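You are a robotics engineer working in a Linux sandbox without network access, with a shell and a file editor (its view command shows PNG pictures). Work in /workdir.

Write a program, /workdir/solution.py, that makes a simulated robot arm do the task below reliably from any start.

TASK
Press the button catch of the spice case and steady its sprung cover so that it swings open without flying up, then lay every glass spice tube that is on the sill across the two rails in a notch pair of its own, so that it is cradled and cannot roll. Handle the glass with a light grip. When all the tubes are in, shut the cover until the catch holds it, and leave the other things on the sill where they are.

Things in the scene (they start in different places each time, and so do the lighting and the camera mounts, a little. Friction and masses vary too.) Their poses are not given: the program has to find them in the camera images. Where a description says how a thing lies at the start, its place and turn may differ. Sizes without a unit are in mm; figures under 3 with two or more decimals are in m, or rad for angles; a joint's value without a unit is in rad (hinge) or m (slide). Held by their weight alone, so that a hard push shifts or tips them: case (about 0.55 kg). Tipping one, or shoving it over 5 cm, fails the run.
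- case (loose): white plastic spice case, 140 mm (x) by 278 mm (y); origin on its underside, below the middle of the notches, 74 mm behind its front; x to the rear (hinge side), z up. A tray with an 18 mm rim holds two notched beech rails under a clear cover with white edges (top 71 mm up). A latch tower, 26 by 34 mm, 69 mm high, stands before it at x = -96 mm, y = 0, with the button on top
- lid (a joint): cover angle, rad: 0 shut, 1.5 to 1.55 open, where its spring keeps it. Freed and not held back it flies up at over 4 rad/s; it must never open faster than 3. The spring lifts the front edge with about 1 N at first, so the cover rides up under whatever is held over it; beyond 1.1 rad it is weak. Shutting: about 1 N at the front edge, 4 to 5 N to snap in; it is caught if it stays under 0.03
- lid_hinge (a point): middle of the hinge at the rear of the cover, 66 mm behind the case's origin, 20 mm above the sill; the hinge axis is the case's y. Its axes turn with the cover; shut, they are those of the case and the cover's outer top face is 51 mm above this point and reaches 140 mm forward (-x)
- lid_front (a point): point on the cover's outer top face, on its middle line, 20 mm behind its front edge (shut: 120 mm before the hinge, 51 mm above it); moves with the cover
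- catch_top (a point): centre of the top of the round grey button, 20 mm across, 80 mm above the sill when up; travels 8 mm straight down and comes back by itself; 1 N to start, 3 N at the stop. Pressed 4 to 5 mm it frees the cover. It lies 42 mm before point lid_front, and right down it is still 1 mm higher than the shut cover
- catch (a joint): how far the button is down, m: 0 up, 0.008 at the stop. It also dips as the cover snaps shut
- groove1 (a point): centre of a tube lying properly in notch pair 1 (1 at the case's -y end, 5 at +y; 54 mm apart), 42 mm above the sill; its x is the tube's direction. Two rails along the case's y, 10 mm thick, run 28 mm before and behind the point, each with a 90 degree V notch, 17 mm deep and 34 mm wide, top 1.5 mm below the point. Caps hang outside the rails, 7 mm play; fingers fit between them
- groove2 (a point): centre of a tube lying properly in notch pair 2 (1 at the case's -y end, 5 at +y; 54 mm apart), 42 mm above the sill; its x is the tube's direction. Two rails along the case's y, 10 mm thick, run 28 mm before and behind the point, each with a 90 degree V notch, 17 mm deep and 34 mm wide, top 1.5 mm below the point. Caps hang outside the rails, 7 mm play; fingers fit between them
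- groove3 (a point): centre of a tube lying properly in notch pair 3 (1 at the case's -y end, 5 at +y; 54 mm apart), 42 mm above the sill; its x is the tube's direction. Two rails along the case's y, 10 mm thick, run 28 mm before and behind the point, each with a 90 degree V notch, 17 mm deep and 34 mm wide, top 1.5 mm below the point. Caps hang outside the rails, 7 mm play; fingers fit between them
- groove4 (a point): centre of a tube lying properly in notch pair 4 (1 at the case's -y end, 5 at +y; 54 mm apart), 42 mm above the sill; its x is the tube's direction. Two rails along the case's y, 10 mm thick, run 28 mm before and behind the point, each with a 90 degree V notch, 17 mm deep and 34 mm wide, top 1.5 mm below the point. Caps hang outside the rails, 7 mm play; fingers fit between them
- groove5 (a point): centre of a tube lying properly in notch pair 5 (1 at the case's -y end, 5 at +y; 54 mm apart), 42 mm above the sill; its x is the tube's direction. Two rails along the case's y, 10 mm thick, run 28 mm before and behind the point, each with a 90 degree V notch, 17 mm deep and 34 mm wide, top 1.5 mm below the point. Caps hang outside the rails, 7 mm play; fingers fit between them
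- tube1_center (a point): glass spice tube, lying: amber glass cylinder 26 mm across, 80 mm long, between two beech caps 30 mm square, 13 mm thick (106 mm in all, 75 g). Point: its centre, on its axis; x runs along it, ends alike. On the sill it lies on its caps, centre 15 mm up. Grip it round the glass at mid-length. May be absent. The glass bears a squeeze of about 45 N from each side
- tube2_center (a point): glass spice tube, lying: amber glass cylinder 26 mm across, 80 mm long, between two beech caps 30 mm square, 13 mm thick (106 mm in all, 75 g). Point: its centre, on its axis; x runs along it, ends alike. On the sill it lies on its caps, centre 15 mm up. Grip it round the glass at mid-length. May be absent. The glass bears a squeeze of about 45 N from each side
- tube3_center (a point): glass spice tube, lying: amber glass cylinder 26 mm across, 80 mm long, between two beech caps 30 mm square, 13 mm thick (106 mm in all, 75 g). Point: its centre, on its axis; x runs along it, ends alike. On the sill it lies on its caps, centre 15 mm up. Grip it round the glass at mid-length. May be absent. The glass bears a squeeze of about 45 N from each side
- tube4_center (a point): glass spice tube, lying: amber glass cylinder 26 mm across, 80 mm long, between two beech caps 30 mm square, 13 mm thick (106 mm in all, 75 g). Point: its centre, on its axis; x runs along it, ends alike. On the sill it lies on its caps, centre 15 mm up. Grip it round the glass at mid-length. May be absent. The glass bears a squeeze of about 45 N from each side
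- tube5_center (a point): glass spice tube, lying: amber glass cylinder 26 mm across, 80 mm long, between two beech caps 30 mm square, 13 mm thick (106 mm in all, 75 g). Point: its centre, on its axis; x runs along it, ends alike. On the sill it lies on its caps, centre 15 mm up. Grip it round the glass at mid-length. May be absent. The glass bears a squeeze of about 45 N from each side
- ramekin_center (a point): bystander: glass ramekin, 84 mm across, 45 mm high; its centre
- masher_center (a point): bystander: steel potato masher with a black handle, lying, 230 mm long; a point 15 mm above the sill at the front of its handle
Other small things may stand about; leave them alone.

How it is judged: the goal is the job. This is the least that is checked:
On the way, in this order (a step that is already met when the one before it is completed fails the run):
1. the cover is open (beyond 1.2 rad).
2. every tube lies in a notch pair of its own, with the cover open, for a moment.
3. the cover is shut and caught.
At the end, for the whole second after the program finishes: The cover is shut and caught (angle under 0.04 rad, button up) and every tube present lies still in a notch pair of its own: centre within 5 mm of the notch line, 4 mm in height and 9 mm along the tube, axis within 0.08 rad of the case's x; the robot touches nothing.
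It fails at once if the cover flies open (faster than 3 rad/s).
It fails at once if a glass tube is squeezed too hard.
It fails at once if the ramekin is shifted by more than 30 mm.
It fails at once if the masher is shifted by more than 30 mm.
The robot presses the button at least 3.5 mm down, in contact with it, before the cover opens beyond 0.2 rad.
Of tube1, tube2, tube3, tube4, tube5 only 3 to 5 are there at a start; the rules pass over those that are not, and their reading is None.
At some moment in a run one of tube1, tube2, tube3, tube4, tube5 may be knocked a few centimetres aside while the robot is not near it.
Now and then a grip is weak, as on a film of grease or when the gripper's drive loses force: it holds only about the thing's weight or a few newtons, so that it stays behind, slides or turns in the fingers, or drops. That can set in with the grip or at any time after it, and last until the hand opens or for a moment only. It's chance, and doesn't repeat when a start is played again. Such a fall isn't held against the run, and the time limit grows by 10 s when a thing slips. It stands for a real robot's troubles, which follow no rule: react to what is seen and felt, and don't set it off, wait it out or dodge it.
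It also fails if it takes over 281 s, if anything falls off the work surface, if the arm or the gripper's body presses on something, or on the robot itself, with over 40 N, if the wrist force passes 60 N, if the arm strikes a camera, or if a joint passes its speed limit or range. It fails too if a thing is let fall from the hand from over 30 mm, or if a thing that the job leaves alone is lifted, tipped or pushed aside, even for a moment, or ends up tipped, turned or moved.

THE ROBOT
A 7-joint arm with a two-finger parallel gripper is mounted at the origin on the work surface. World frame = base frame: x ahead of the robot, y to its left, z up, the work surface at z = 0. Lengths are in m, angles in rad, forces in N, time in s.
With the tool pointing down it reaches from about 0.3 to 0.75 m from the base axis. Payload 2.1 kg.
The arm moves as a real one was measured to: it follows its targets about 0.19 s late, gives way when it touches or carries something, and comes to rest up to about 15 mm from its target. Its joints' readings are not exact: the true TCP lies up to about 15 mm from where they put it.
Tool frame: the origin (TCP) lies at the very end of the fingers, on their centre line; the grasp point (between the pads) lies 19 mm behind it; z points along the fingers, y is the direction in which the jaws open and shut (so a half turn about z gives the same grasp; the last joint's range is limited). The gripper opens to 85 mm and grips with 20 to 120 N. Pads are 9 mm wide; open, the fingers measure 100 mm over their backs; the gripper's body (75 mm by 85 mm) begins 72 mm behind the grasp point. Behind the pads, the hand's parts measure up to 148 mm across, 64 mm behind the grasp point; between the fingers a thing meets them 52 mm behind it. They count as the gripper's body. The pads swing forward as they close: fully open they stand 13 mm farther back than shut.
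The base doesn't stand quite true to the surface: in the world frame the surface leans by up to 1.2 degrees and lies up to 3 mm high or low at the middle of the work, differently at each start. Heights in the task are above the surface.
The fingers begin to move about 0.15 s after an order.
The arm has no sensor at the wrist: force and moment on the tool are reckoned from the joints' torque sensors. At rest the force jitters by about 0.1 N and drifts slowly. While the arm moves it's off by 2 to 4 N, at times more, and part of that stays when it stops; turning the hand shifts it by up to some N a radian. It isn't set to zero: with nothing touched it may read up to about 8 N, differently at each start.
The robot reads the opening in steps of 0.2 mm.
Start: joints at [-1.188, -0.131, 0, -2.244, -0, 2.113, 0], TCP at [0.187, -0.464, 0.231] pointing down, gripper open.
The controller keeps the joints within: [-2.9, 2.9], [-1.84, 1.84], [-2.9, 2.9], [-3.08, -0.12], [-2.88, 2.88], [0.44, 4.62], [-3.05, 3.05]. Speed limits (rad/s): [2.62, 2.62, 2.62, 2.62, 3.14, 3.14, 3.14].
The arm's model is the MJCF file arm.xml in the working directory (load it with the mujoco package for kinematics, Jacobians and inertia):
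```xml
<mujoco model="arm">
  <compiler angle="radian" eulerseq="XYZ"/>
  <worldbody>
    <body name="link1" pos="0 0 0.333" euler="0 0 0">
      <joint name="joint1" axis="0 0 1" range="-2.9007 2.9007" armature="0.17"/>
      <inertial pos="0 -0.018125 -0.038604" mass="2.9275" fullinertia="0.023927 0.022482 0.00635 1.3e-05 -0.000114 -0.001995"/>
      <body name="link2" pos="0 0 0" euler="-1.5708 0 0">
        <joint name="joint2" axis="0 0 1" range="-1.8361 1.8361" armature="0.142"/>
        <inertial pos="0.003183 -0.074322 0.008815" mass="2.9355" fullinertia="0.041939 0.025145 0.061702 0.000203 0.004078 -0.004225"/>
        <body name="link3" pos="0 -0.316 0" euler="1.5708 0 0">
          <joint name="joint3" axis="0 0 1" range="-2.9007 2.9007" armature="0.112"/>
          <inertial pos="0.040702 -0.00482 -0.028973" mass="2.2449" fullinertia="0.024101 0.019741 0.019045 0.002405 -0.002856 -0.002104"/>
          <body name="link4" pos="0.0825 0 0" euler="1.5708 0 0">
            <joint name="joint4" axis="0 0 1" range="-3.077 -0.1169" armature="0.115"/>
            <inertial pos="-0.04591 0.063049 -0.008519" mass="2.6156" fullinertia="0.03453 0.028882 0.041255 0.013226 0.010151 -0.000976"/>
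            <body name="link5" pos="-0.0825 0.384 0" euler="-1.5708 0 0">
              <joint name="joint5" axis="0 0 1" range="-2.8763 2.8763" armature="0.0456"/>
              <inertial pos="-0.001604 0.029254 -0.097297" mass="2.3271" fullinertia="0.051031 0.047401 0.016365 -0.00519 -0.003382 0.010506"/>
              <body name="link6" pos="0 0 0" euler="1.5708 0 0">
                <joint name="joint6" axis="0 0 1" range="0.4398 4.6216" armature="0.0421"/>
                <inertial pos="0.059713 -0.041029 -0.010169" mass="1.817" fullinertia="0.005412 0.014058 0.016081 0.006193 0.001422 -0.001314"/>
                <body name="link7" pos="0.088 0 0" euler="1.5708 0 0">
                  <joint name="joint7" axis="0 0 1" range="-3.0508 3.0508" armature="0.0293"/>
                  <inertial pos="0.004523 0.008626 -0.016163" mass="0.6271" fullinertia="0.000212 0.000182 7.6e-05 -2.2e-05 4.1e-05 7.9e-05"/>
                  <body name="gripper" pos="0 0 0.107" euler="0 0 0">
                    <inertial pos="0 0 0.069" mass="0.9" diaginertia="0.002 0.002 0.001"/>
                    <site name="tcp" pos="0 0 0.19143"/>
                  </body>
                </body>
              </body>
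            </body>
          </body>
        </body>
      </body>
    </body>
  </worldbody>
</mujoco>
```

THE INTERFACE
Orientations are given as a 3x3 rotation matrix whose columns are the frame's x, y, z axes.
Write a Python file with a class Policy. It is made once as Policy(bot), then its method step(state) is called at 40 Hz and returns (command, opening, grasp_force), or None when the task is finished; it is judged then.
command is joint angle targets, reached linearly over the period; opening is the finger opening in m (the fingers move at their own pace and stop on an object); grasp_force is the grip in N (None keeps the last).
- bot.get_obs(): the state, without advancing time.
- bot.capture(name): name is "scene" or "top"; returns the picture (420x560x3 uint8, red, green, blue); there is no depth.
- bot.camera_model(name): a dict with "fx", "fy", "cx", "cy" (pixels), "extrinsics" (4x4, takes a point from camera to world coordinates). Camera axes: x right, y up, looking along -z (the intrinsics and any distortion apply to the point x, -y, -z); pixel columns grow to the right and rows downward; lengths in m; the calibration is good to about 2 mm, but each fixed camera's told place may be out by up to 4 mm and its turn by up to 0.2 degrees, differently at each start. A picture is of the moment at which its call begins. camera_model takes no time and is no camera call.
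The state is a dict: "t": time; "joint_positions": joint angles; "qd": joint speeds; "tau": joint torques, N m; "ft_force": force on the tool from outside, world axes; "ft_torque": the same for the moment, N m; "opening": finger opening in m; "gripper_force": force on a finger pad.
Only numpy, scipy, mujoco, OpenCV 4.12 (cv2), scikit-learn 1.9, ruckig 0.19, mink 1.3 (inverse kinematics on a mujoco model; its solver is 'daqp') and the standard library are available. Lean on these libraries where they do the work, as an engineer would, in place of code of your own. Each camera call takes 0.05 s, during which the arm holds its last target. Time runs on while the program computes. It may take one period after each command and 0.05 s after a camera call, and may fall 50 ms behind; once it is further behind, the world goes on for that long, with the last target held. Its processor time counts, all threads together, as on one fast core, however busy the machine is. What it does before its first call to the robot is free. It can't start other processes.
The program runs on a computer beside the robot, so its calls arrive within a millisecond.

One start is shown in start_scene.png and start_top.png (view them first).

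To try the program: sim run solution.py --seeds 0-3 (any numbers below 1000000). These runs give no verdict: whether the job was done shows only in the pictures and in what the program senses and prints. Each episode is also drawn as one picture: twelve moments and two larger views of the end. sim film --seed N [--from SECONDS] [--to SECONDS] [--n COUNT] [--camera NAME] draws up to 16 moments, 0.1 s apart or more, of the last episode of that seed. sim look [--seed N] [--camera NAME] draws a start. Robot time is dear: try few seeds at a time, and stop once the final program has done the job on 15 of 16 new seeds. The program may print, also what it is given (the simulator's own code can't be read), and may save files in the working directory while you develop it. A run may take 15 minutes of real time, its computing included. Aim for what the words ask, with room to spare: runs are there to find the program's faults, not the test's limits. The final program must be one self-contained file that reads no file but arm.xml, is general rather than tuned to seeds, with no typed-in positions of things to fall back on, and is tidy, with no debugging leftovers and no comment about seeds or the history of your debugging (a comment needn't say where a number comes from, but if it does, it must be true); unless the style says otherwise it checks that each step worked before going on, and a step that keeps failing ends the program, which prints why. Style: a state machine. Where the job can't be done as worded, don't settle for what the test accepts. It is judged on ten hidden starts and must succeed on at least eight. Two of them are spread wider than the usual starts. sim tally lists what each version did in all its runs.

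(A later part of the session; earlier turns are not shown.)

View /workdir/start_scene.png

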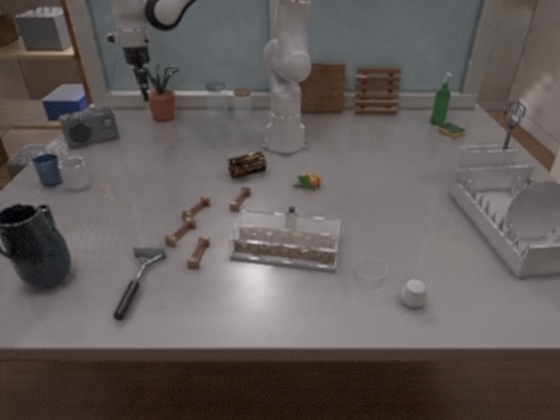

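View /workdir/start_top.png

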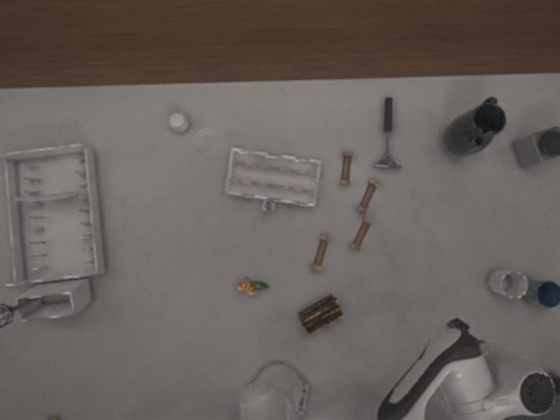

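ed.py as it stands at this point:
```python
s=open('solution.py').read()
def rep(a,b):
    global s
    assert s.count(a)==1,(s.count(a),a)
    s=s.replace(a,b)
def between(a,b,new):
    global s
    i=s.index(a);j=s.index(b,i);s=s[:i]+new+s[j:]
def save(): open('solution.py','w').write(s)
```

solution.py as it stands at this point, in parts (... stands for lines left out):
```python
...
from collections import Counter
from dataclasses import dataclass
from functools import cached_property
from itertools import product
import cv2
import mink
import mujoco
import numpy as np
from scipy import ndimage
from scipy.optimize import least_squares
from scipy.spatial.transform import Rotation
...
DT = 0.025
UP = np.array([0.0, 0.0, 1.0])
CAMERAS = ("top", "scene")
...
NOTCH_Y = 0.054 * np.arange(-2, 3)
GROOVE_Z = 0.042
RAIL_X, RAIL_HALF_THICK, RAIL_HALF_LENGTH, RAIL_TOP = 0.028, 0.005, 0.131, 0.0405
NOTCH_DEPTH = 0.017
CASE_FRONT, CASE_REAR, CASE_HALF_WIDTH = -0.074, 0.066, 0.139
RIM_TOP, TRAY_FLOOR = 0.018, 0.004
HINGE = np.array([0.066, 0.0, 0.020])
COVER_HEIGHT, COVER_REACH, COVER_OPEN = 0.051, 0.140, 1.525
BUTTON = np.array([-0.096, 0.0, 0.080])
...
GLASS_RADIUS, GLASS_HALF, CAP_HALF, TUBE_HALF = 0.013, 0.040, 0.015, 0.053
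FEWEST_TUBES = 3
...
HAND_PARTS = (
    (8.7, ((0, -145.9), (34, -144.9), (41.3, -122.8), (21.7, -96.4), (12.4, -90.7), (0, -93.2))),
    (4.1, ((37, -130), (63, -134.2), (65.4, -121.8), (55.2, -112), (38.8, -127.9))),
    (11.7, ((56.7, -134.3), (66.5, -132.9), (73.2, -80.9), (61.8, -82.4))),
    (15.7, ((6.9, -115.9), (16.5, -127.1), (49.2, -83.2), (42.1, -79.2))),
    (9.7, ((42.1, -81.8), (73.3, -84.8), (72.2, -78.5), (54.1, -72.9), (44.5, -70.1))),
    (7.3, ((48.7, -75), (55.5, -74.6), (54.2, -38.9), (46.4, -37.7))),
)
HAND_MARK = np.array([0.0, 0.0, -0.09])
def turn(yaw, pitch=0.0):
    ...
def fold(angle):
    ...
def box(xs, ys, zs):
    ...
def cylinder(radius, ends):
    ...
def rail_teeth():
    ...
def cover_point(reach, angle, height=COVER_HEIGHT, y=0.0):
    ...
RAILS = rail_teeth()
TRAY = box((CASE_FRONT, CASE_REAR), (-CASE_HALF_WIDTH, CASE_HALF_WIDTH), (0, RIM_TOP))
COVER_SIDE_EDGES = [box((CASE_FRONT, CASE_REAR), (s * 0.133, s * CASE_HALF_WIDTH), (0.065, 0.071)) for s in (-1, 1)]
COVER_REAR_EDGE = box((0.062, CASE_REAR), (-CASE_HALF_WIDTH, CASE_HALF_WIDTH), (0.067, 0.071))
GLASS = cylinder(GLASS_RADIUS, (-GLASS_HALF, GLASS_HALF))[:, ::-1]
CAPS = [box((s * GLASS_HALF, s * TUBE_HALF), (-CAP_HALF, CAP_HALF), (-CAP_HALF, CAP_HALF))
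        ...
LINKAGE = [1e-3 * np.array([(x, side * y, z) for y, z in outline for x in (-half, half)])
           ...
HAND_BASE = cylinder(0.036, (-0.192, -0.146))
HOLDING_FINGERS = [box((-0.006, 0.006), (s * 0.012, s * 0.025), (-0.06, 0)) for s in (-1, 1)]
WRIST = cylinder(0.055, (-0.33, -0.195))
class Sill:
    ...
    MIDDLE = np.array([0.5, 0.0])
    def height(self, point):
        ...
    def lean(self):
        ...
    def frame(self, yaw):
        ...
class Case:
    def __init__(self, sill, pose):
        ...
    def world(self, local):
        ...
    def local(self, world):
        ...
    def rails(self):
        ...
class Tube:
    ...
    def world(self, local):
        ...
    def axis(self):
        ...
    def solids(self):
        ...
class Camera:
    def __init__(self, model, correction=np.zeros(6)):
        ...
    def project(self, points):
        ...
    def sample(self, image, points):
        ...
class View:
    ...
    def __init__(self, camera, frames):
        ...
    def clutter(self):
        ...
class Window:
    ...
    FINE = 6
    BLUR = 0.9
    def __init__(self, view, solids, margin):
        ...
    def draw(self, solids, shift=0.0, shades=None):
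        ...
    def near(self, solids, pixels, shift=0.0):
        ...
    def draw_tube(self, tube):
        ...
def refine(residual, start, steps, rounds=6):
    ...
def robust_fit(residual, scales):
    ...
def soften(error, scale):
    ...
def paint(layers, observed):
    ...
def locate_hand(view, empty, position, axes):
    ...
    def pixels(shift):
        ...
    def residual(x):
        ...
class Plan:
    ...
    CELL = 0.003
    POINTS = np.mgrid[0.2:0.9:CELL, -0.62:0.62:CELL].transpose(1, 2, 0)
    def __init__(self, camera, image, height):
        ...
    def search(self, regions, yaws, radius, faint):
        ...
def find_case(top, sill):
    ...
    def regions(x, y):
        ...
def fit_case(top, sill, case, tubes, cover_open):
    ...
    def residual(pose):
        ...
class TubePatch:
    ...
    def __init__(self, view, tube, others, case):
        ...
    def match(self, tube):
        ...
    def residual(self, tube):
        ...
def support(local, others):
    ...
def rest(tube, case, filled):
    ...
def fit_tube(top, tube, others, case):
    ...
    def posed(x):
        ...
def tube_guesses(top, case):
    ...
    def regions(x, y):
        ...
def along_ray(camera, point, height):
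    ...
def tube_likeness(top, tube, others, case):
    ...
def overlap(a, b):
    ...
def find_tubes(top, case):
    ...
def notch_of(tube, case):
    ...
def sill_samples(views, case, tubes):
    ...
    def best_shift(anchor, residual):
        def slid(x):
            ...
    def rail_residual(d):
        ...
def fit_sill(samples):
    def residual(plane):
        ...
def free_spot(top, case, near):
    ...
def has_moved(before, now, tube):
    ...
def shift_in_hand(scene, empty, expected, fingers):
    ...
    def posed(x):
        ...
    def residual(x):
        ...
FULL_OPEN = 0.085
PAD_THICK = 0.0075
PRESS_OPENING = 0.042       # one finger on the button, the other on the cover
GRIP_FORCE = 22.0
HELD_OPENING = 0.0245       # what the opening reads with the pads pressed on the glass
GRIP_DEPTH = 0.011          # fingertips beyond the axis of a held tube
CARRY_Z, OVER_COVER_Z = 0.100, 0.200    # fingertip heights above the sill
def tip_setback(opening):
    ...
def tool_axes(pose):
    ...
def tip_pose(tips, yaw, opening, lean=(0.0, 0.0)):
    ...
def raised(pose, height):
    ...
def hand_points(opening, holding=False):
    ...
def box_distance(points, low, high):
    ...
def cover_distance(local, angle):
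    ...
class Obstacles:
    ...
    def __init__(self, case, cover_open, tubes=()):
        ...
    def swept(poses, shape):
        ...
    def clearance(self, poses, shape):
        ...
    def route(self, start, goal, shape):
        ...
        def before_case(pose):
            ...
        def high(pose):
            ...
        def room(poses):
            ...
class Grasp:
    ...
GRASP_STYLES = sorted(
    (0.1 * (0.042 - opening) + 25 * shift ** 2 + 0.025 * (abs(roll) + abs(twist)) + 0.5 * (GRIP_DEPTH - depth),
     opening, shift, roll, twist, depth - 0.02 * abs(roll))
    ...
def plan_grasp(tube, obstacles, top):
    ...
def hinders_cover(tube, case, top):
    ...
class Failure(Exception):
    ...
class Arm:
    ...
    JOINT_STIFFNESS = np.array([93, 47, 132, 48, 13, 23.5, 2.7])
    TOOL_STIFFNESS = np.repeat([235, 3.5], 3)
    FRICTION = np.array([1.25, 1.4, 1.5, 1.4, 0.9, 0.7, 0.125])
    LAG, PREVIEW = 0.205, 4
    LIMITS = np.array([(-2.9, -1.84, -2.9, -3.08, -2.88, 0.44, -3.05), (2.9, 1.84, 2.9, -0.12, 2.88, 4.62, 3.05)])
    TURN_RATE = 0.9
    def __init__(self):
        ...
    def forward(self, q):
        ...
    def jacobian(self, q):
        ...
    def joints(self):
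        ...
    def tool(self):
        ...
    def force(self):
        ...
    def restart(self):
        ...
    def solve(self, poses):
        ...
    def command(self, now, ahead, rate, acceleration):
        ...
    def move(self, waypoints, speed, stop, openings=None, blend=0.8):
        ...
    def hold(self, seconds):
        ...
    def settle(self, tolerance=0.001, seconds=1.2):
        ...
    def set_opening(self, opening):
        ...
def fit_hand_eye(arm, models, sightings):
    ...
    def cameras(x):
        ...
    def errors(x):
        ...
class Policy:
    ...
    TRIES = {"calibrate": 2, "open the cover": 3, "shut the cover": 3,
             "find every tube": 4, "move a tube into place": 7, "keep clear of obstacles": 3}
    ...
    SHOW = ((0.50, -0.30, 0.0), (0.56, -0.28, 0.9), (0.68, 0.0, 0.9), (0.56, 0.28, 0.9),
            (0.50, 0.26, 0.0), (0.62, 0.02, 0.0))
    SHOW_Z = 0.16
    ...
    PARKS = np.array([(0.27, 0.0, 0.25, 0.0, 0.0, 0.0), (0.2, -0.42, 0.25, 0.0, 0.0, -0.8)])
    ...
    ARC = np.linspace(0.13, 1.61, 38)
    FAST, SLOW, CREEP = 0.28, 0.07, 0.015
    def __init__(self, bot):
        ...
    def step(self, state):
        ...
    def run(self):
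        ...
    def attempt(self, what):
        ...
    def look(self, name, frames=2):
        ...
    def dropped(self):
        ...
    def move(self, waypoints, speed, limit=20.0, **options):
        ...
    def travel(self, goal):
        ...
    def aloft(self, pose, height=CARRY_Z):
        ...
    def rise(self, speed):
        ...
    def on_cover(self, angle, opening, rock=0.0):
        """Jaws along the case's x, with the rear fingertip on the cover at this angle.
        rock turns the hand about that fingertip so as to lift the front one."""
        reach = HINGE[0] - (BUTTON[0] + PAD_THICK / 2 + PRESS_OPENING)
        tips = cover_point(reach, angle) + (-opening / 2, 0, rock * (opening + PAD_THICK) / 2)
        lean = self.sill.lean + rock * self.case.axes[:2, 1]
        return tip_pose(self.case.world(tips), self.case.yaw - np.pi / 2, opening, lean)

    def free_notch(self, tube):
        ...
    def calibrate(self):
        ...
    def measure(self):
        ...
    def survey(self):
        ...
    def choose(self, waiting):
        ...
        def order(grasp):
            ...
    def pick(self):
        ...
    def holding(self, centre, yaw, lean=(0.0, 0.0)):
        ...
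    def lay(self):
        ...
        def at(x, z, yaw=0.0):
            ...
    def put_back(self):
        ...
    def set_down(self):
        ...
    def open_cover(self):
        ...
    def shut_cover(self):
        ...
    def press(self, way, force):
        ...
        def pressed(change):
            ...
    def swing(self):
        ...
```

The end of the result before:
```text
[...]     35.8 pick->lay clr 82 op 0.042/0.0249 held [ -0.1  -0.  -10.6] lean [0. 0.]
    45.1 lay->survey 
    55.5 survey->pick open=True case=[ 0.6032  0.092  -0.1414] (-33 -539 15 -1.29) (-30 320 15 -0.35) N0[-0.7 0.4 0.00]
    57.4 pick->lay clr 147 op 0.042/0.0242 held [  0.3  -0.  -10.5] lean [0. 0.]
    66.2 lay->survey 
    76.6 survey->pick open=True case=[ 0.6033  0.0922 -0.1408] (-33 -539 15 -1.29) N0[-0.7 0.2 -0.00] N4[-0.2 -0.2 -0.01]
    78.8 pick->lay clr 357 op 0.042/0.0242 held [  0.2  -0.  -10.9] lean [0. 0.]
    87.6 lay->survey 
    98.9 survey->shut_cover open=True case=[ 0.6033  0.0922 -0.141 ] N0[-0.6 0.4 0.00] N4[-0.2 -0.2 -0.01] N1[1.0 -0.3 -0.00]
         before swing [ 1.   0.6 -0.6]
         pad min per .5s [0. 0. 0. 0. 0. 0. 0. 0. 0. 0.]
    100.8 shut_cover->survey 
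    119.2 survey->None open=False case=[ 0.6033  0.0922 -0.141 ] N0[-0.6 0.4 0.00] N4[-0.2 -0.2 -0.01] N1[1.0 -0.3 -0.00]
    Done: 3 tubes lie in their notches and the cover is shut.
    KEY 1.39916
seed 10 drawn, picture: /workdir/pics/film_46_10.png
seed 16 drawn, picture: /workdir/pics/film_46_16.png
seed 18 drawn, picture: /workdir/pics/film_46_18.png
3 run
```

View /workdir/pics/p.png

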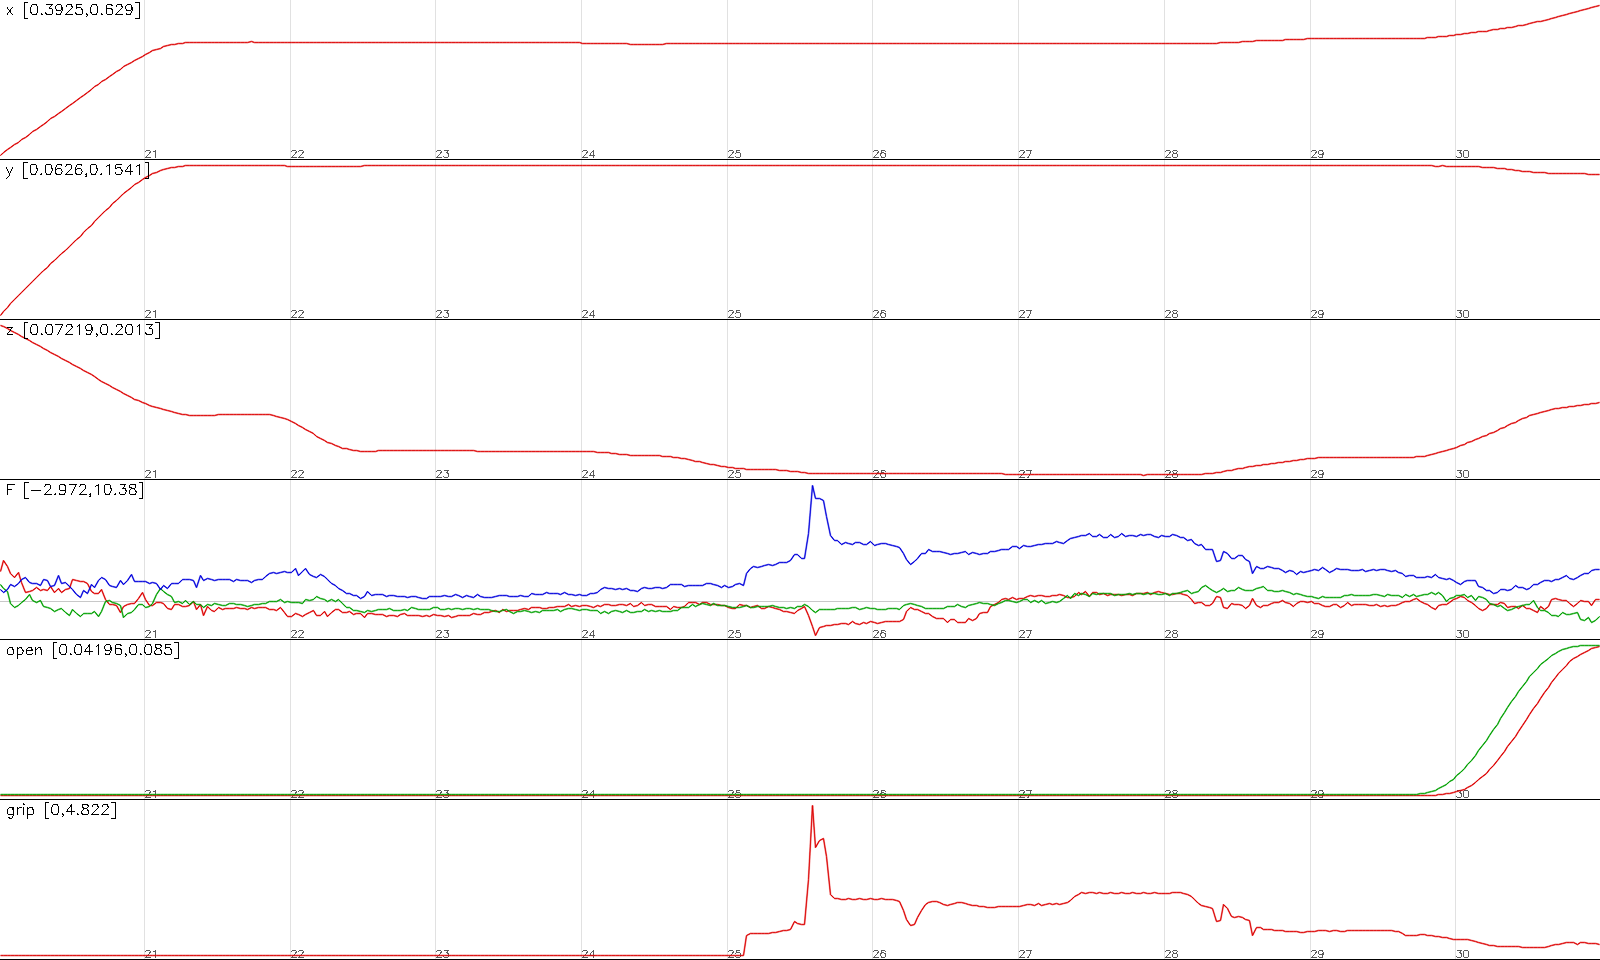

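```bash
cd /workdir; cat > e8.py <<'E'
from ed import *
rep('''        rock turns the hand about that fingertip so as to lift the front one."""
''','''        rock turns the hand about that fingertip so as to lift the front one. For a far case
        the hand leans the other way as the cover rises, which brings the wrist nearer."""
        rock -= np.interp(np.linalg.norm(self.case.origin), (0.6, 0.7), (0, 0.2)) * np.interp(angle, (0.5, 1.3), (0, 1))
''')
save()
E
python e8.py; cat > t7.py <<'E'
from solution import *
class B:
    def camera_model(s,n): return dict(fx=1,fy=1,cx=0,cy=0,extrinsics=np.eye(4))
for pose in[(.42,0,0),(.44,.3,-.3),(.64,.15,0),(.68,.25,.3),(.70,.3,-.3),(.72,0,0),(.45,-.1,.35)]:
    p=Policy(B());p.sill=Sill(np.zeros(3));p.case=Case(p.sill,pose);a=p.arm;a.state=dict(joint_positions=np.array([0,-.9,0,-2.8,0,1.9,0]),ft_force=np.zeros(3));a.restart();p.held=np.array([0,0,-.011]);o=[]
    arc=[p.on_cover(x,FULL_OPEN) for x in p.ARC]
    lanes=[p.holding(p.case.world([x,y,z]),p.case.yaw+w) for y in(-.108,0,.108) for x,z,w in((-.15,.12,1.1),(-.15,.12,-1.1),(0,.042,0))]
    try:
        for way in[[p.on_cover(0,.042,.11)],arc,[raised(p.on_cover(1.635,FULL_OPEN),.07)]]+[[l] for l in lanes]:
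            list(a.move(way,.1,lambda f:False));o.append(round(float(a.reference[3]),2))
        print(pose,o)
    except Failure as e: print(pose,o,e)
E
python t7.py; awk 'length>120{print FILENAME":"FNR": "length}' solution.py; sed -n '/^class Policy/,$p' solution.py
```

```text
(0.42, 0, 0) [-2.78, -2.37, -2.3, -3.03, -3.03, -2.62] the point [0.27  0.    0.109] is out of the arm's reach
(0.44, 0.3, -0.3) [-2.36, -2.06, -1.99, -2.83, -2.83, -2.56, -2.53, -2.53, -2.29, -2.18, -2.18, -1.95]
(0.64, 0.15, 0) [-1.94, -1.54, -1.46, -2.41, -2.41, -1.86, -2.34, -2.34, -1.79, -2.19, -2.19, -1.63]
(0.68, 0.25, 0.3) [-1.64, -1.27, -1.18, -2.1, -2.1, -1.43, -2.11, -2.11, -1.44, -2.04, -2.04, -1.36]
(0.7, 0.3, -0.3) [-1.38, -1.0, -0.86, -2.1, -2.1, -1.6, -1.78, -1.78, -1.19, -1.32, -1.32] the point [0.732 0.403 0.031] is out of the arm's reach
(0.72, 0, 0) [-1.66, -1.3, -1.21, -2.09, -2.09, -1.42, -2.13, -2.13, -1.47, -2.09, -2.09, -1.42]
(0.45, -0.1, 0.35) [-2.63, -2.27, -2.19, -2.61, -2.61, -2.31, -2.87, -2.87, -2.53, -3.04, -3.04, -2.69]
solution.py:1166: 122
class Policy:
    """Each state is a generator: it yields joint targets and returns the next state.

    calibrate -> measure -> survey, which looks at the scene, so checking the step before it,
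    and chooses among:
        pick -> set_down    (a tube that is in the cover's way)
        open_cover
        pick -> lay         (or set_down, if the tube has shifted in the fingers)
        shut_cover
        the end
    """
    TRIES = {"calibrate": 2, "open the cover": 3, "shut the cover": 3,
             "find every tube": 4, "move a tube into place": 7, "keep clear of obstacles": 3}
    # Where the hand shows itself to the cameras: x, y and outward lean.
    SHOW = ((0.50, -0.30, 0.0), (0.56, -0.28, 0.9), (0.68, 0.0, 0.9), (0.56, 0.28, 0.9),
            (0.50, 0.26, 0.0), (0.62, 0.02, 0.0))
    SHOW_Z = 0.16
    # Where the hand waits while the cameras look; it changes over when a tube is not in sight.
    PARKS = np.array([(0.27, 0.0, 0.25, 0.0, 0.0, 0.0), (0.2, -0.42, 0.25, 0.0, 0.0, -0.8)])
    # Cover angles that the rear finger follows.
    ARC = np.linspace(0.13, 1.61, 38)
    FAST, SLOW, CREEP = 0.28, 0.07, 0.015

    def __init__(self, bot):
        self.arm = Arm()
        self.bot = bot
        self.models = {name: bot.camera_model(name) for name in CAMERAS}
        self.cameras = {name: Camera(model) for name, model in self.models.items()}
        self.tries = Counter()
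        self.views = self.sill = self.case = self.samples = None
        self.grasp = self.goal = self.held = self.turned = None
        self.tubes, self.counts = [], []
        self.tube_count = self.most_laid = self.misses = 0
        self.cover_open = self.loaded = self.looked_twice = self.regrasped = False
        self.machine = self.run()

    def step(self, state):
        self.arm.state = state
        command = next(self.machine, None)
        return None if command is None else (command, self.arm.opening, GRIP_FORCE)

    def run(self):
        self.arm.restart()
        state = self.calibrate
        try:
            while state:
                state = yield from state()
            print(f"Done: {self.tube_count} tubes lie in their notches and the cover is shut.")
        except Failure as failure:
            print(f"Stopped in state {state.__name__}: {failure}.")

    # ---- helpers

    def attempt(self, what):
        self.tries[what] += 1
        if self.tries[what] > self.TRIES[what]:
            raise Failure(f"could not {what} in {self.TRIES[what]} tries")

    def look(self, name, frames=2):
        return View(self.cameras[name], [self.bot.capture(name) for _ in range(frames)])

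    def dropped(self):
        return self.arm.opening == 0 and self.arm.state["opening"] < 0.018

    def move(self, waypoints, speed, limit=20.0, **options):
        """A move that stops when the hand is pushed back or loses its tube."""
        return self.arm.move(waypoints, speed, lambda force: np.linalg.norm(force) > limit or self.dropped(),
                             **options)

    def travel(self, goal):
        """Go to a pose above the things on the sill, without meeting the cover."""
        holding = self.arm.opening == 0
        shape = hand_points(2 * GLASS_RADIUS if holding else self.arm.opening, holding)
        way = Obstacles(self.case, self.cover_open).route(self.arm.pose, goal, shape)
        arrived = yield from self.move(way, self.FAST)
        if not arrived and not self.dropped():
            self.attempt("keep clear of obstacles")
        return arrived

    def aloft(self, pose, height=CARRY_Z):
        return raised(pose, max(0.0, height - self.case.local(pose[:3])[2]))

    def rise(self, speed):
        """Go straight up to carrying height."""
        goal = self.aloft(self.arm.pose)
        return goal[2] < self.arm.pose[2] + 0.002 or (yield from self.move([goal], speed, blend=0.6))

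    def on_cover(self, angle, opening, rock=0.0):
        """Jaws along the case's x, with the rear fingertip on the cover at this angle.
        rock turns the hand about that fingertip so as to lift the front one. For a far case
        the hand leans the other way as the cover rises, which brings the wrist nearer."""
        rock -= np.interp(np.linalg.norm(self.case.origin), (0.6, 0.7), (0, 0.2)) * np.interp(angle, (0.5, 1.3), (0, 1))
        reach = HINGE[0] - (BUTTON[0] + PAD_THICK / 2 + PRESS_OPENING)
        tips = cover_point(reach, angle) + (-opening / 2, 0, rock * (opening + PAD_THICK) / 2)
        lean = self.sill.lean + rock * self.case.axes[:2, 1]
        return tip_pose(self.case.world(tips), self.case.yaw - np.pi / 2, opening, lean)

    def free_notch(self, tube):
        """The nearest notch pair that no other tube lies on, or None."""
        lines = [self.case.local(other.axis()) for other in self.tubes if other is not tube]
        free = [n for n, y in enumerate(NOTCH_Y)
                if not any(((np.abs(p[:, 0]) < 0.07) & (np.abs(p[:, 1] - y) < 0.042)
                            & (np.abs(p[:, 1]) < CASE_HALF_WIDTH)).any() for p in lines)]
        return min(free, key=lambda n: abs(NOTCH_Y[n] - self.case.local(tube.centre)[1]), default=None)

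    # ---- states

    def calibrate(self):
        """Show the open hand to both cameras and fit the joints' and the cameras' errors."""
        self.attempt("calibrate")
        if self.views is None:
            self.views = {name: self.look(name) for name in CAMERAS}
        sightings = []
        for x, y, lean in self.SHOW:
            bearing = np.arctan2(y, x)
            pose = np.array([x, y, self.SHOW_Z + 0.03 * (self.tries["calibrate"] - 1),
                             lean * np.sin(bearing), -lean * np.cos(bearing), 0.6 * lean * bearing])
            if not (yield from self.move([pose], self.FAST)):
                raise Failure("the hand met something on its way")
            yield from self.arm.settle(0.01)
            for name in CAMERAS if lean else ("scene",):
                readings = np.array(self.bot.get_obs()["joint_positions"])
                pixel = locate_hand(self.look(name, 1), self.views[name], *self.arm.forward(readings))
                if pixel is not None:
                    sightings.append((name, readings, pixel))
        if len(sightings) < 7:
            return self.calibrate
        offsets, cameras, errors = fit_hand_eye(self.arm, self.models, sightings)
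        agreeing = Counter(name for (name, _, _), error in zip(sightings, errors) if error < 0.6)
        if agreeing["top"] < 2 or agreeing["scene"] < 4:
            return self.calibrate
        self.arm.offsets, self.cameras = offsets, cameras
        self.arm.restart()
        return self.measure

    def measure(self):
        """Find the case, count the tubes and fit the sill's plane to them."""
        at_start = self.views["top"]
        at_start.camera = self.cameras["top"]
        yield from self.move([self.PARKS[0]], self.FAST)
        self.views = {name: self.look(name, 3) for name in CAMERAS}
        top = self.views["top"]
        self.case = find_case(top, Sill(np.zeros(3)))
        if self.case is None:
            raise Failure("the case is not in sight")
        self.tubes = find_tubes(top, self.case)
        self.counts.append(len(self.tubes))
        self.tube_count = max(len(find_tubes(at_start, self.case)), FEWEST_TUBES)
        self.samples = sill_samples(self.views, self.case, self.tubes)
        self.sill = fit_sill(self.samples)
        self.case = fit_case(top, self.sill, Case(self.sill, self.case.pose), self.tubes, False)
        return self.survey

    def survey(self):
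        """Get out of the way, see how things stand and choose what to do next."""
        if self.arm.opening == 0:
            yield from self.arm.set_opening(0.036)
        park = self.PARKS[self.tries["find every tube"] % 2]
        if np.abs(self.arm.pose - park).max() > 1e-3:
            yield from self.rise(2 * self.SLOW)
            if not (yield from self.travel(park)):
                return self.survey
        if self.loaded and not self.cover_open:
            return None
        self.views = {name: self.look(name, 3) for name in CAMERAS}
        top = self.views["top"]
        self.tubes = find_tubes(top, self.case)
        self.counts.append(len(self.tubes))
        self.tube_count = max(self.tube_count, sorted(self.counts)[-2])      # as many as were seen twice
        if len(self.tubes) >= self.tube_count:
            self.case = fit_case(top, self.sill, self.case, self.tubes, self.cover_open)
        laid = {notch_of(tube, self.case) for tube in self.tubes} - {None}
        if len(laid) > self.most_laid:
            self.most_laid, self.tries["move a tube into place"] = len(laid), 0
        if self.cover_open:
            waiting = [tube for tube in self.tubes if notch_of(tube, self.case) is None]
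        else:
            waiting = [tube for tube in self.tubes if hinders_cover(tube, self.case, top)]
        if waiting:
            return self.choose(waiting)
        if not self.cover_open:
            return self.open_cover
        if len(laid) < self.tube_count:
            self.attempt("find every tube")
            return self.survey
        return self.shut_cover

    def choose(self, waiting):
        """Plan the grasp of the tube that is best taken next: one astray in the case comes first."""
        self.attempt("move a tube into place")
        grasps = [plan_grasp(tube, Obstacles(self.case, self.cover_open, [t for t in self.tubes if t is not tube]),
                             self.views["top"]) for tube in waiting]

        def order(grasp):
            x, y, _ = np.abs(self.case.local(grasp.tube.centre))
            return grasp.clearance < 0, x > 0.1 or y > CASE_HALF_WIDTH, round(grasp.cost / 0.005), y

        self.grasp = min(grasps, key=order)
        if self.grasp.clearance < -0.008:
            raise Failure("a tube lies where the fingers have no room")
        if self.case.local(self.grasp.tube.centre)[2] > CAP_HALF + 0.008:
            # The height of a propped-up tube is only inferred: reach deeper after each miss.
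            deeper = 0.004 * min(self.misses, 2)
            self.grasp.pose[2] -= deeper
            self.grasp.tube.centre[2] -= deeper
        self.goal = self.free_notch(self.grasp.tube) if self.cover_open else None
        return self.pick

    def pick(self):
        """Take the chosen tube, unless it has been knocked aside since it was seen."""
        grasp, arm = self.grasp, self.arm
        arm.opening = grasp.opening
        if not (yield from self.travel(self.aloft(grasp.pose))):
            return self.survey
        self.looked_twice = not self.looked_twice and has_moved(self.views["scene"], self.look("scene"), grasp.tube)
        if self.looked_twice:
            return self.survey
        if not (yield from self.move([raised(grasp.pose, 0.04)], 2 * self.SLOW, limit=10, blend=0.6)):
            return self.survey
        yield from arm.settle(0.0012)
        if not (yield from self.move([grasp.pose], 0.6 * self.SLOW, limit=6, blend=0.5)):
            if arm.pose[2] > grasp.pose[2] + 0.005:
                return self.survey
        yield from arm.settle(0.0012, 0.8)
        yield from arm.set_opening(0.0)
        if abs(arm.state["opening"] - HELD_OPENING) > 0.003:
            self.misses += 1
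            yield from arm.set_opening(grasp.opening)
            return self.survey
        self.misses = 0
        position, axes = arm.tool()
        self.held, self.turned = (grasp.tube.centre - position) @ axes * (1, 0, 1), 0.0
        if not (yield from self.rise(1.5 * self.SLOW)):
            return self.survey if self.dropped() else self.put_back
        return self.set_down if self.goal is None or abs(self.held[0]) > 0.017 else self.lay

    def holding(self, centre, yaw, lean=(0.0, 0.0)):
        """The pose that has the held tube's centre at this point."""
        pose = np.r_[centre, lean, yaw]
        pose[:3] -= tool_axes(pose) @ self.held
        return pose

    def lay(self):
        """Bring the tube in from the front, under the open cover's edge, and lower it into its notches."""
        arm, y = self.arm, NOTCH_Y[self.goal]

        def at(x, z, yaw=0.0):
            return self.holding(self.case.world([x, y, z]), self.case.yaw + yaw, self.sill.lean)

        carry = CARRY_Z + GRIP_DEPTH
        aside = 1.1 if arm.pose[5] > self.case.yaw else -1.1
        if not (yield from self.travel(at(-0.15, carry + 0.01, aside))):
            return self.survey if self.dropped() else self.set_down
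        yield from arm.settle(0.003, 0.5)
        position, axes = arm.tool()
        slid, _, self.turned = shift_in_hand(
            self.look("scene"), self.views["scene"], Tube(position + axes @ self.held, arm.pose[5]),
            [position + finger @ axes.T for finger in HOLDING_FINGERS])
        if self.dropped():
            return self.survey
        self.regrasped = not self.regrasped and (abs(slid) > 0.008 or abs(self.turned) > 0.3)
        if self.regrasped:
            return self.set_down
        if not (yield from self.move([at(-0.09, carry)], self.FAST, blend=0.6)):
            return self.survey if self.dropped() else self.set_down
        if not (yield from self.move([at(-0.025, carry), at(0, GROOVE_Z + 0.025)], 1.5 * self.SLOW, limit=10, blend=0.6)):
            return self.survey if self.dropped() else self.set_down
        yield from arm.settle()
        yield from self.move([at(0, GROOVE_Z + 0.001)], 2 * self.CREEP, limit=4.5, blend=0.4)
        yield from arm.settle(0.0015, 0.4)
        yield from arm.set_opening(0.04)
        yield from self.move([at(0, GROOVE_Z + 0.04), at(-0.03, carry + 0.005), at(-0.07, carry + 0.015)],
                             2 * self.SLOW, blend=0.6)
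        return self.survey

    def put_back(self):
        """Lower a tube that would not come free to where it lay, and let go."""
        yield from self.move([self.grasp.pose], self.SLOW / 2, limit=25)
        yield from self.arm.set_opening(self.grasp.opening)
        return self.survey

    def set_down(self):
        """Lay the held tube on a bare patch of the sill, to be picked up afresh."""
        spot = free_spot(self.views["top"], self.case, self.arm.pose)
        if spot is None:
            raise Failure("there is no bare patch of sill for the tube in the hand")
        levelling = np.clip(self.turned, -0.5, 0.5) * turn(self.case.yaw)[:2, 1]
        down = self.holding(spot, self.case.yaw, levelling)
        yield from self.rise(self.SLOW)
        if not (yield from self.travel(self.aloft(down))):
            return self.survey if self.dropped() else self.set_down
        yield from self.arm.settle(0.003)
        yield from self.move([down], 0.6 * self.SLOW, limit=8, blend=0.6)
        yield from self.arm.settle(0.002, 0.5)
        yield from self.arm.set_opening(0.042)
        return self.survey

    def open_cover(self):
        """Put the rear finger on the cover, rock the front one down on the button, so that the
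        cover is already held when the catch lets go, and let it ride up under the rear finger."""
        self.attempt("open the cover")
        arm = self.arm
        arm.opening = PRESS_OPENING
        touching = self.on_cover(0.0, PRESS_OPENING, rock=0.11)
        if not (yield from self.travel(raised(touching, 0.05))):
            return self.survey
        if not (yield from self.move([raised(touching, 0.016)], self.SLOW, limit=8, blend=0.6)):
            return self.survey
        yield from arm.settle()
        if not (yield from self.press([raised(touching, -0.014)], 6.0)):
            return self.survey
        higher = arm.tool()[0][2] - touching[2]
        yield from self.move([raised(self.on_cover(0.0, PRESS_OPENING), higher + 0.0005)], self.CREEP, blend=1.6)
        yield from arm.hold(0.2)
        yield from self.swing()
        if self.cover_open:
            # The touch tells the case's height better than the pictures of its rails did.
            touched = self.case.world(cover_point(COVER_REACH, 0.0) * (1, 1, 0)) + higher * UP
            self.sill = fit_sill(np.vstack([self.samples[:-1], touched, touched]))
            self.case = Case(self.sill, self.case.pose)
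        return self.survey

    def shut_cover(self):
        """Straddle the open cover, draw it down with the rear finger and press it into the catch.
        The hand leaves along the same arc, so a cover that was not caught opens gently again."""
        self.attempt("shut the cover")
        arm = self.arm
        arm.opening = FULL_OPEN
        behind = self.on_cover(COVER_OPEN + 0.11, FULL_OPEN)
        if not (yield from self.travel(raised(behind, 0.07))):
            return self.survey
        yield from arm.settle(0.002, 0.6)
        if not (yield from self.move([behind], self.SLOW, limit=6, blend=0.6)):
            yield from self.move([raised(behind, 0.07)], self.SLOW)
            return self.survey
        arc = [self.on_cover(angle, FULL_OPEN) for angle in self.ARC[::-1]]
        if not (yield from self.move(arc, self.SLOW, limit=10)):
            reached = np.argmin([np.linalg.norm(pose[:3] - arm.pose[:3]) for pose in arc])
            yield from self.move(arc[reached::-1] + [raised(behind, 0.07)], self.SLOW)
            return self.survey
        yield from arm.settle(0.002, 0.5)
        shut = self.on_cover(0.0, FULL_OPEN)
        if not (yield from self.press([shut, raised(shut, -0.018)], 11.0 + 2 * self.tries["shut the cover"])):
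            raise Failure("the finger did not meet the cover")
        yield from self.swing()
        self.loaded = not self.cover_open
        return self.survey

    def press(self, way, force):
        """Creep along until the fingertips meet this force, and return whether they did. The pads
        read it, as the mean of the two, without the error that the arm's own estimate has."""
        def pressed(change):
            return 2 * self.arm.state["gripper_force"] > force or change[2] > force + 8

        met_nothing = yield from self.arm.move(way, self.CREEP, pressed, blend=0.3)
        yield from self.arm.hold(0.2)
        return not met_nothing

    def swing(self):
        """Rise along the cover's arc, so that it can open no faster than the hand lets it, and lift
        off. A free cover is felt pushing on the rear pad; the jaws widen to pass its front wall."""
        arm = self.arm
        if not (yield from self.move([self.on_cover(self.ARC[0], arm.opening)], 1.5 * self.CREEP, limit=30, blend=0.4)):
            raise Failure("the hand met something while steadying the cover")
        pushes = []
        for _ in range(8):
            yield from arm.hold(DT)
            pushes.append(arm.state["gripper_force"])
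        self.cover_open = np.median(pushes) > 0.12
        openings = list(np.interp(self.ARC, (0.25, 0.8), (arm.opening, FULL_OPEN)))
        arc = [self.on_cover(angle, opening) for angle, opening in zip(self.ARC, openings)]
        if not (yield from self.move(arc, self.SLOW, openings=openings)):
            raise Failure("the hand met something while steadying the cover")
        yield from self.move([raised(arc[-1], 0.06)], 1.5 * self.SLOW, blend=0.6)
```

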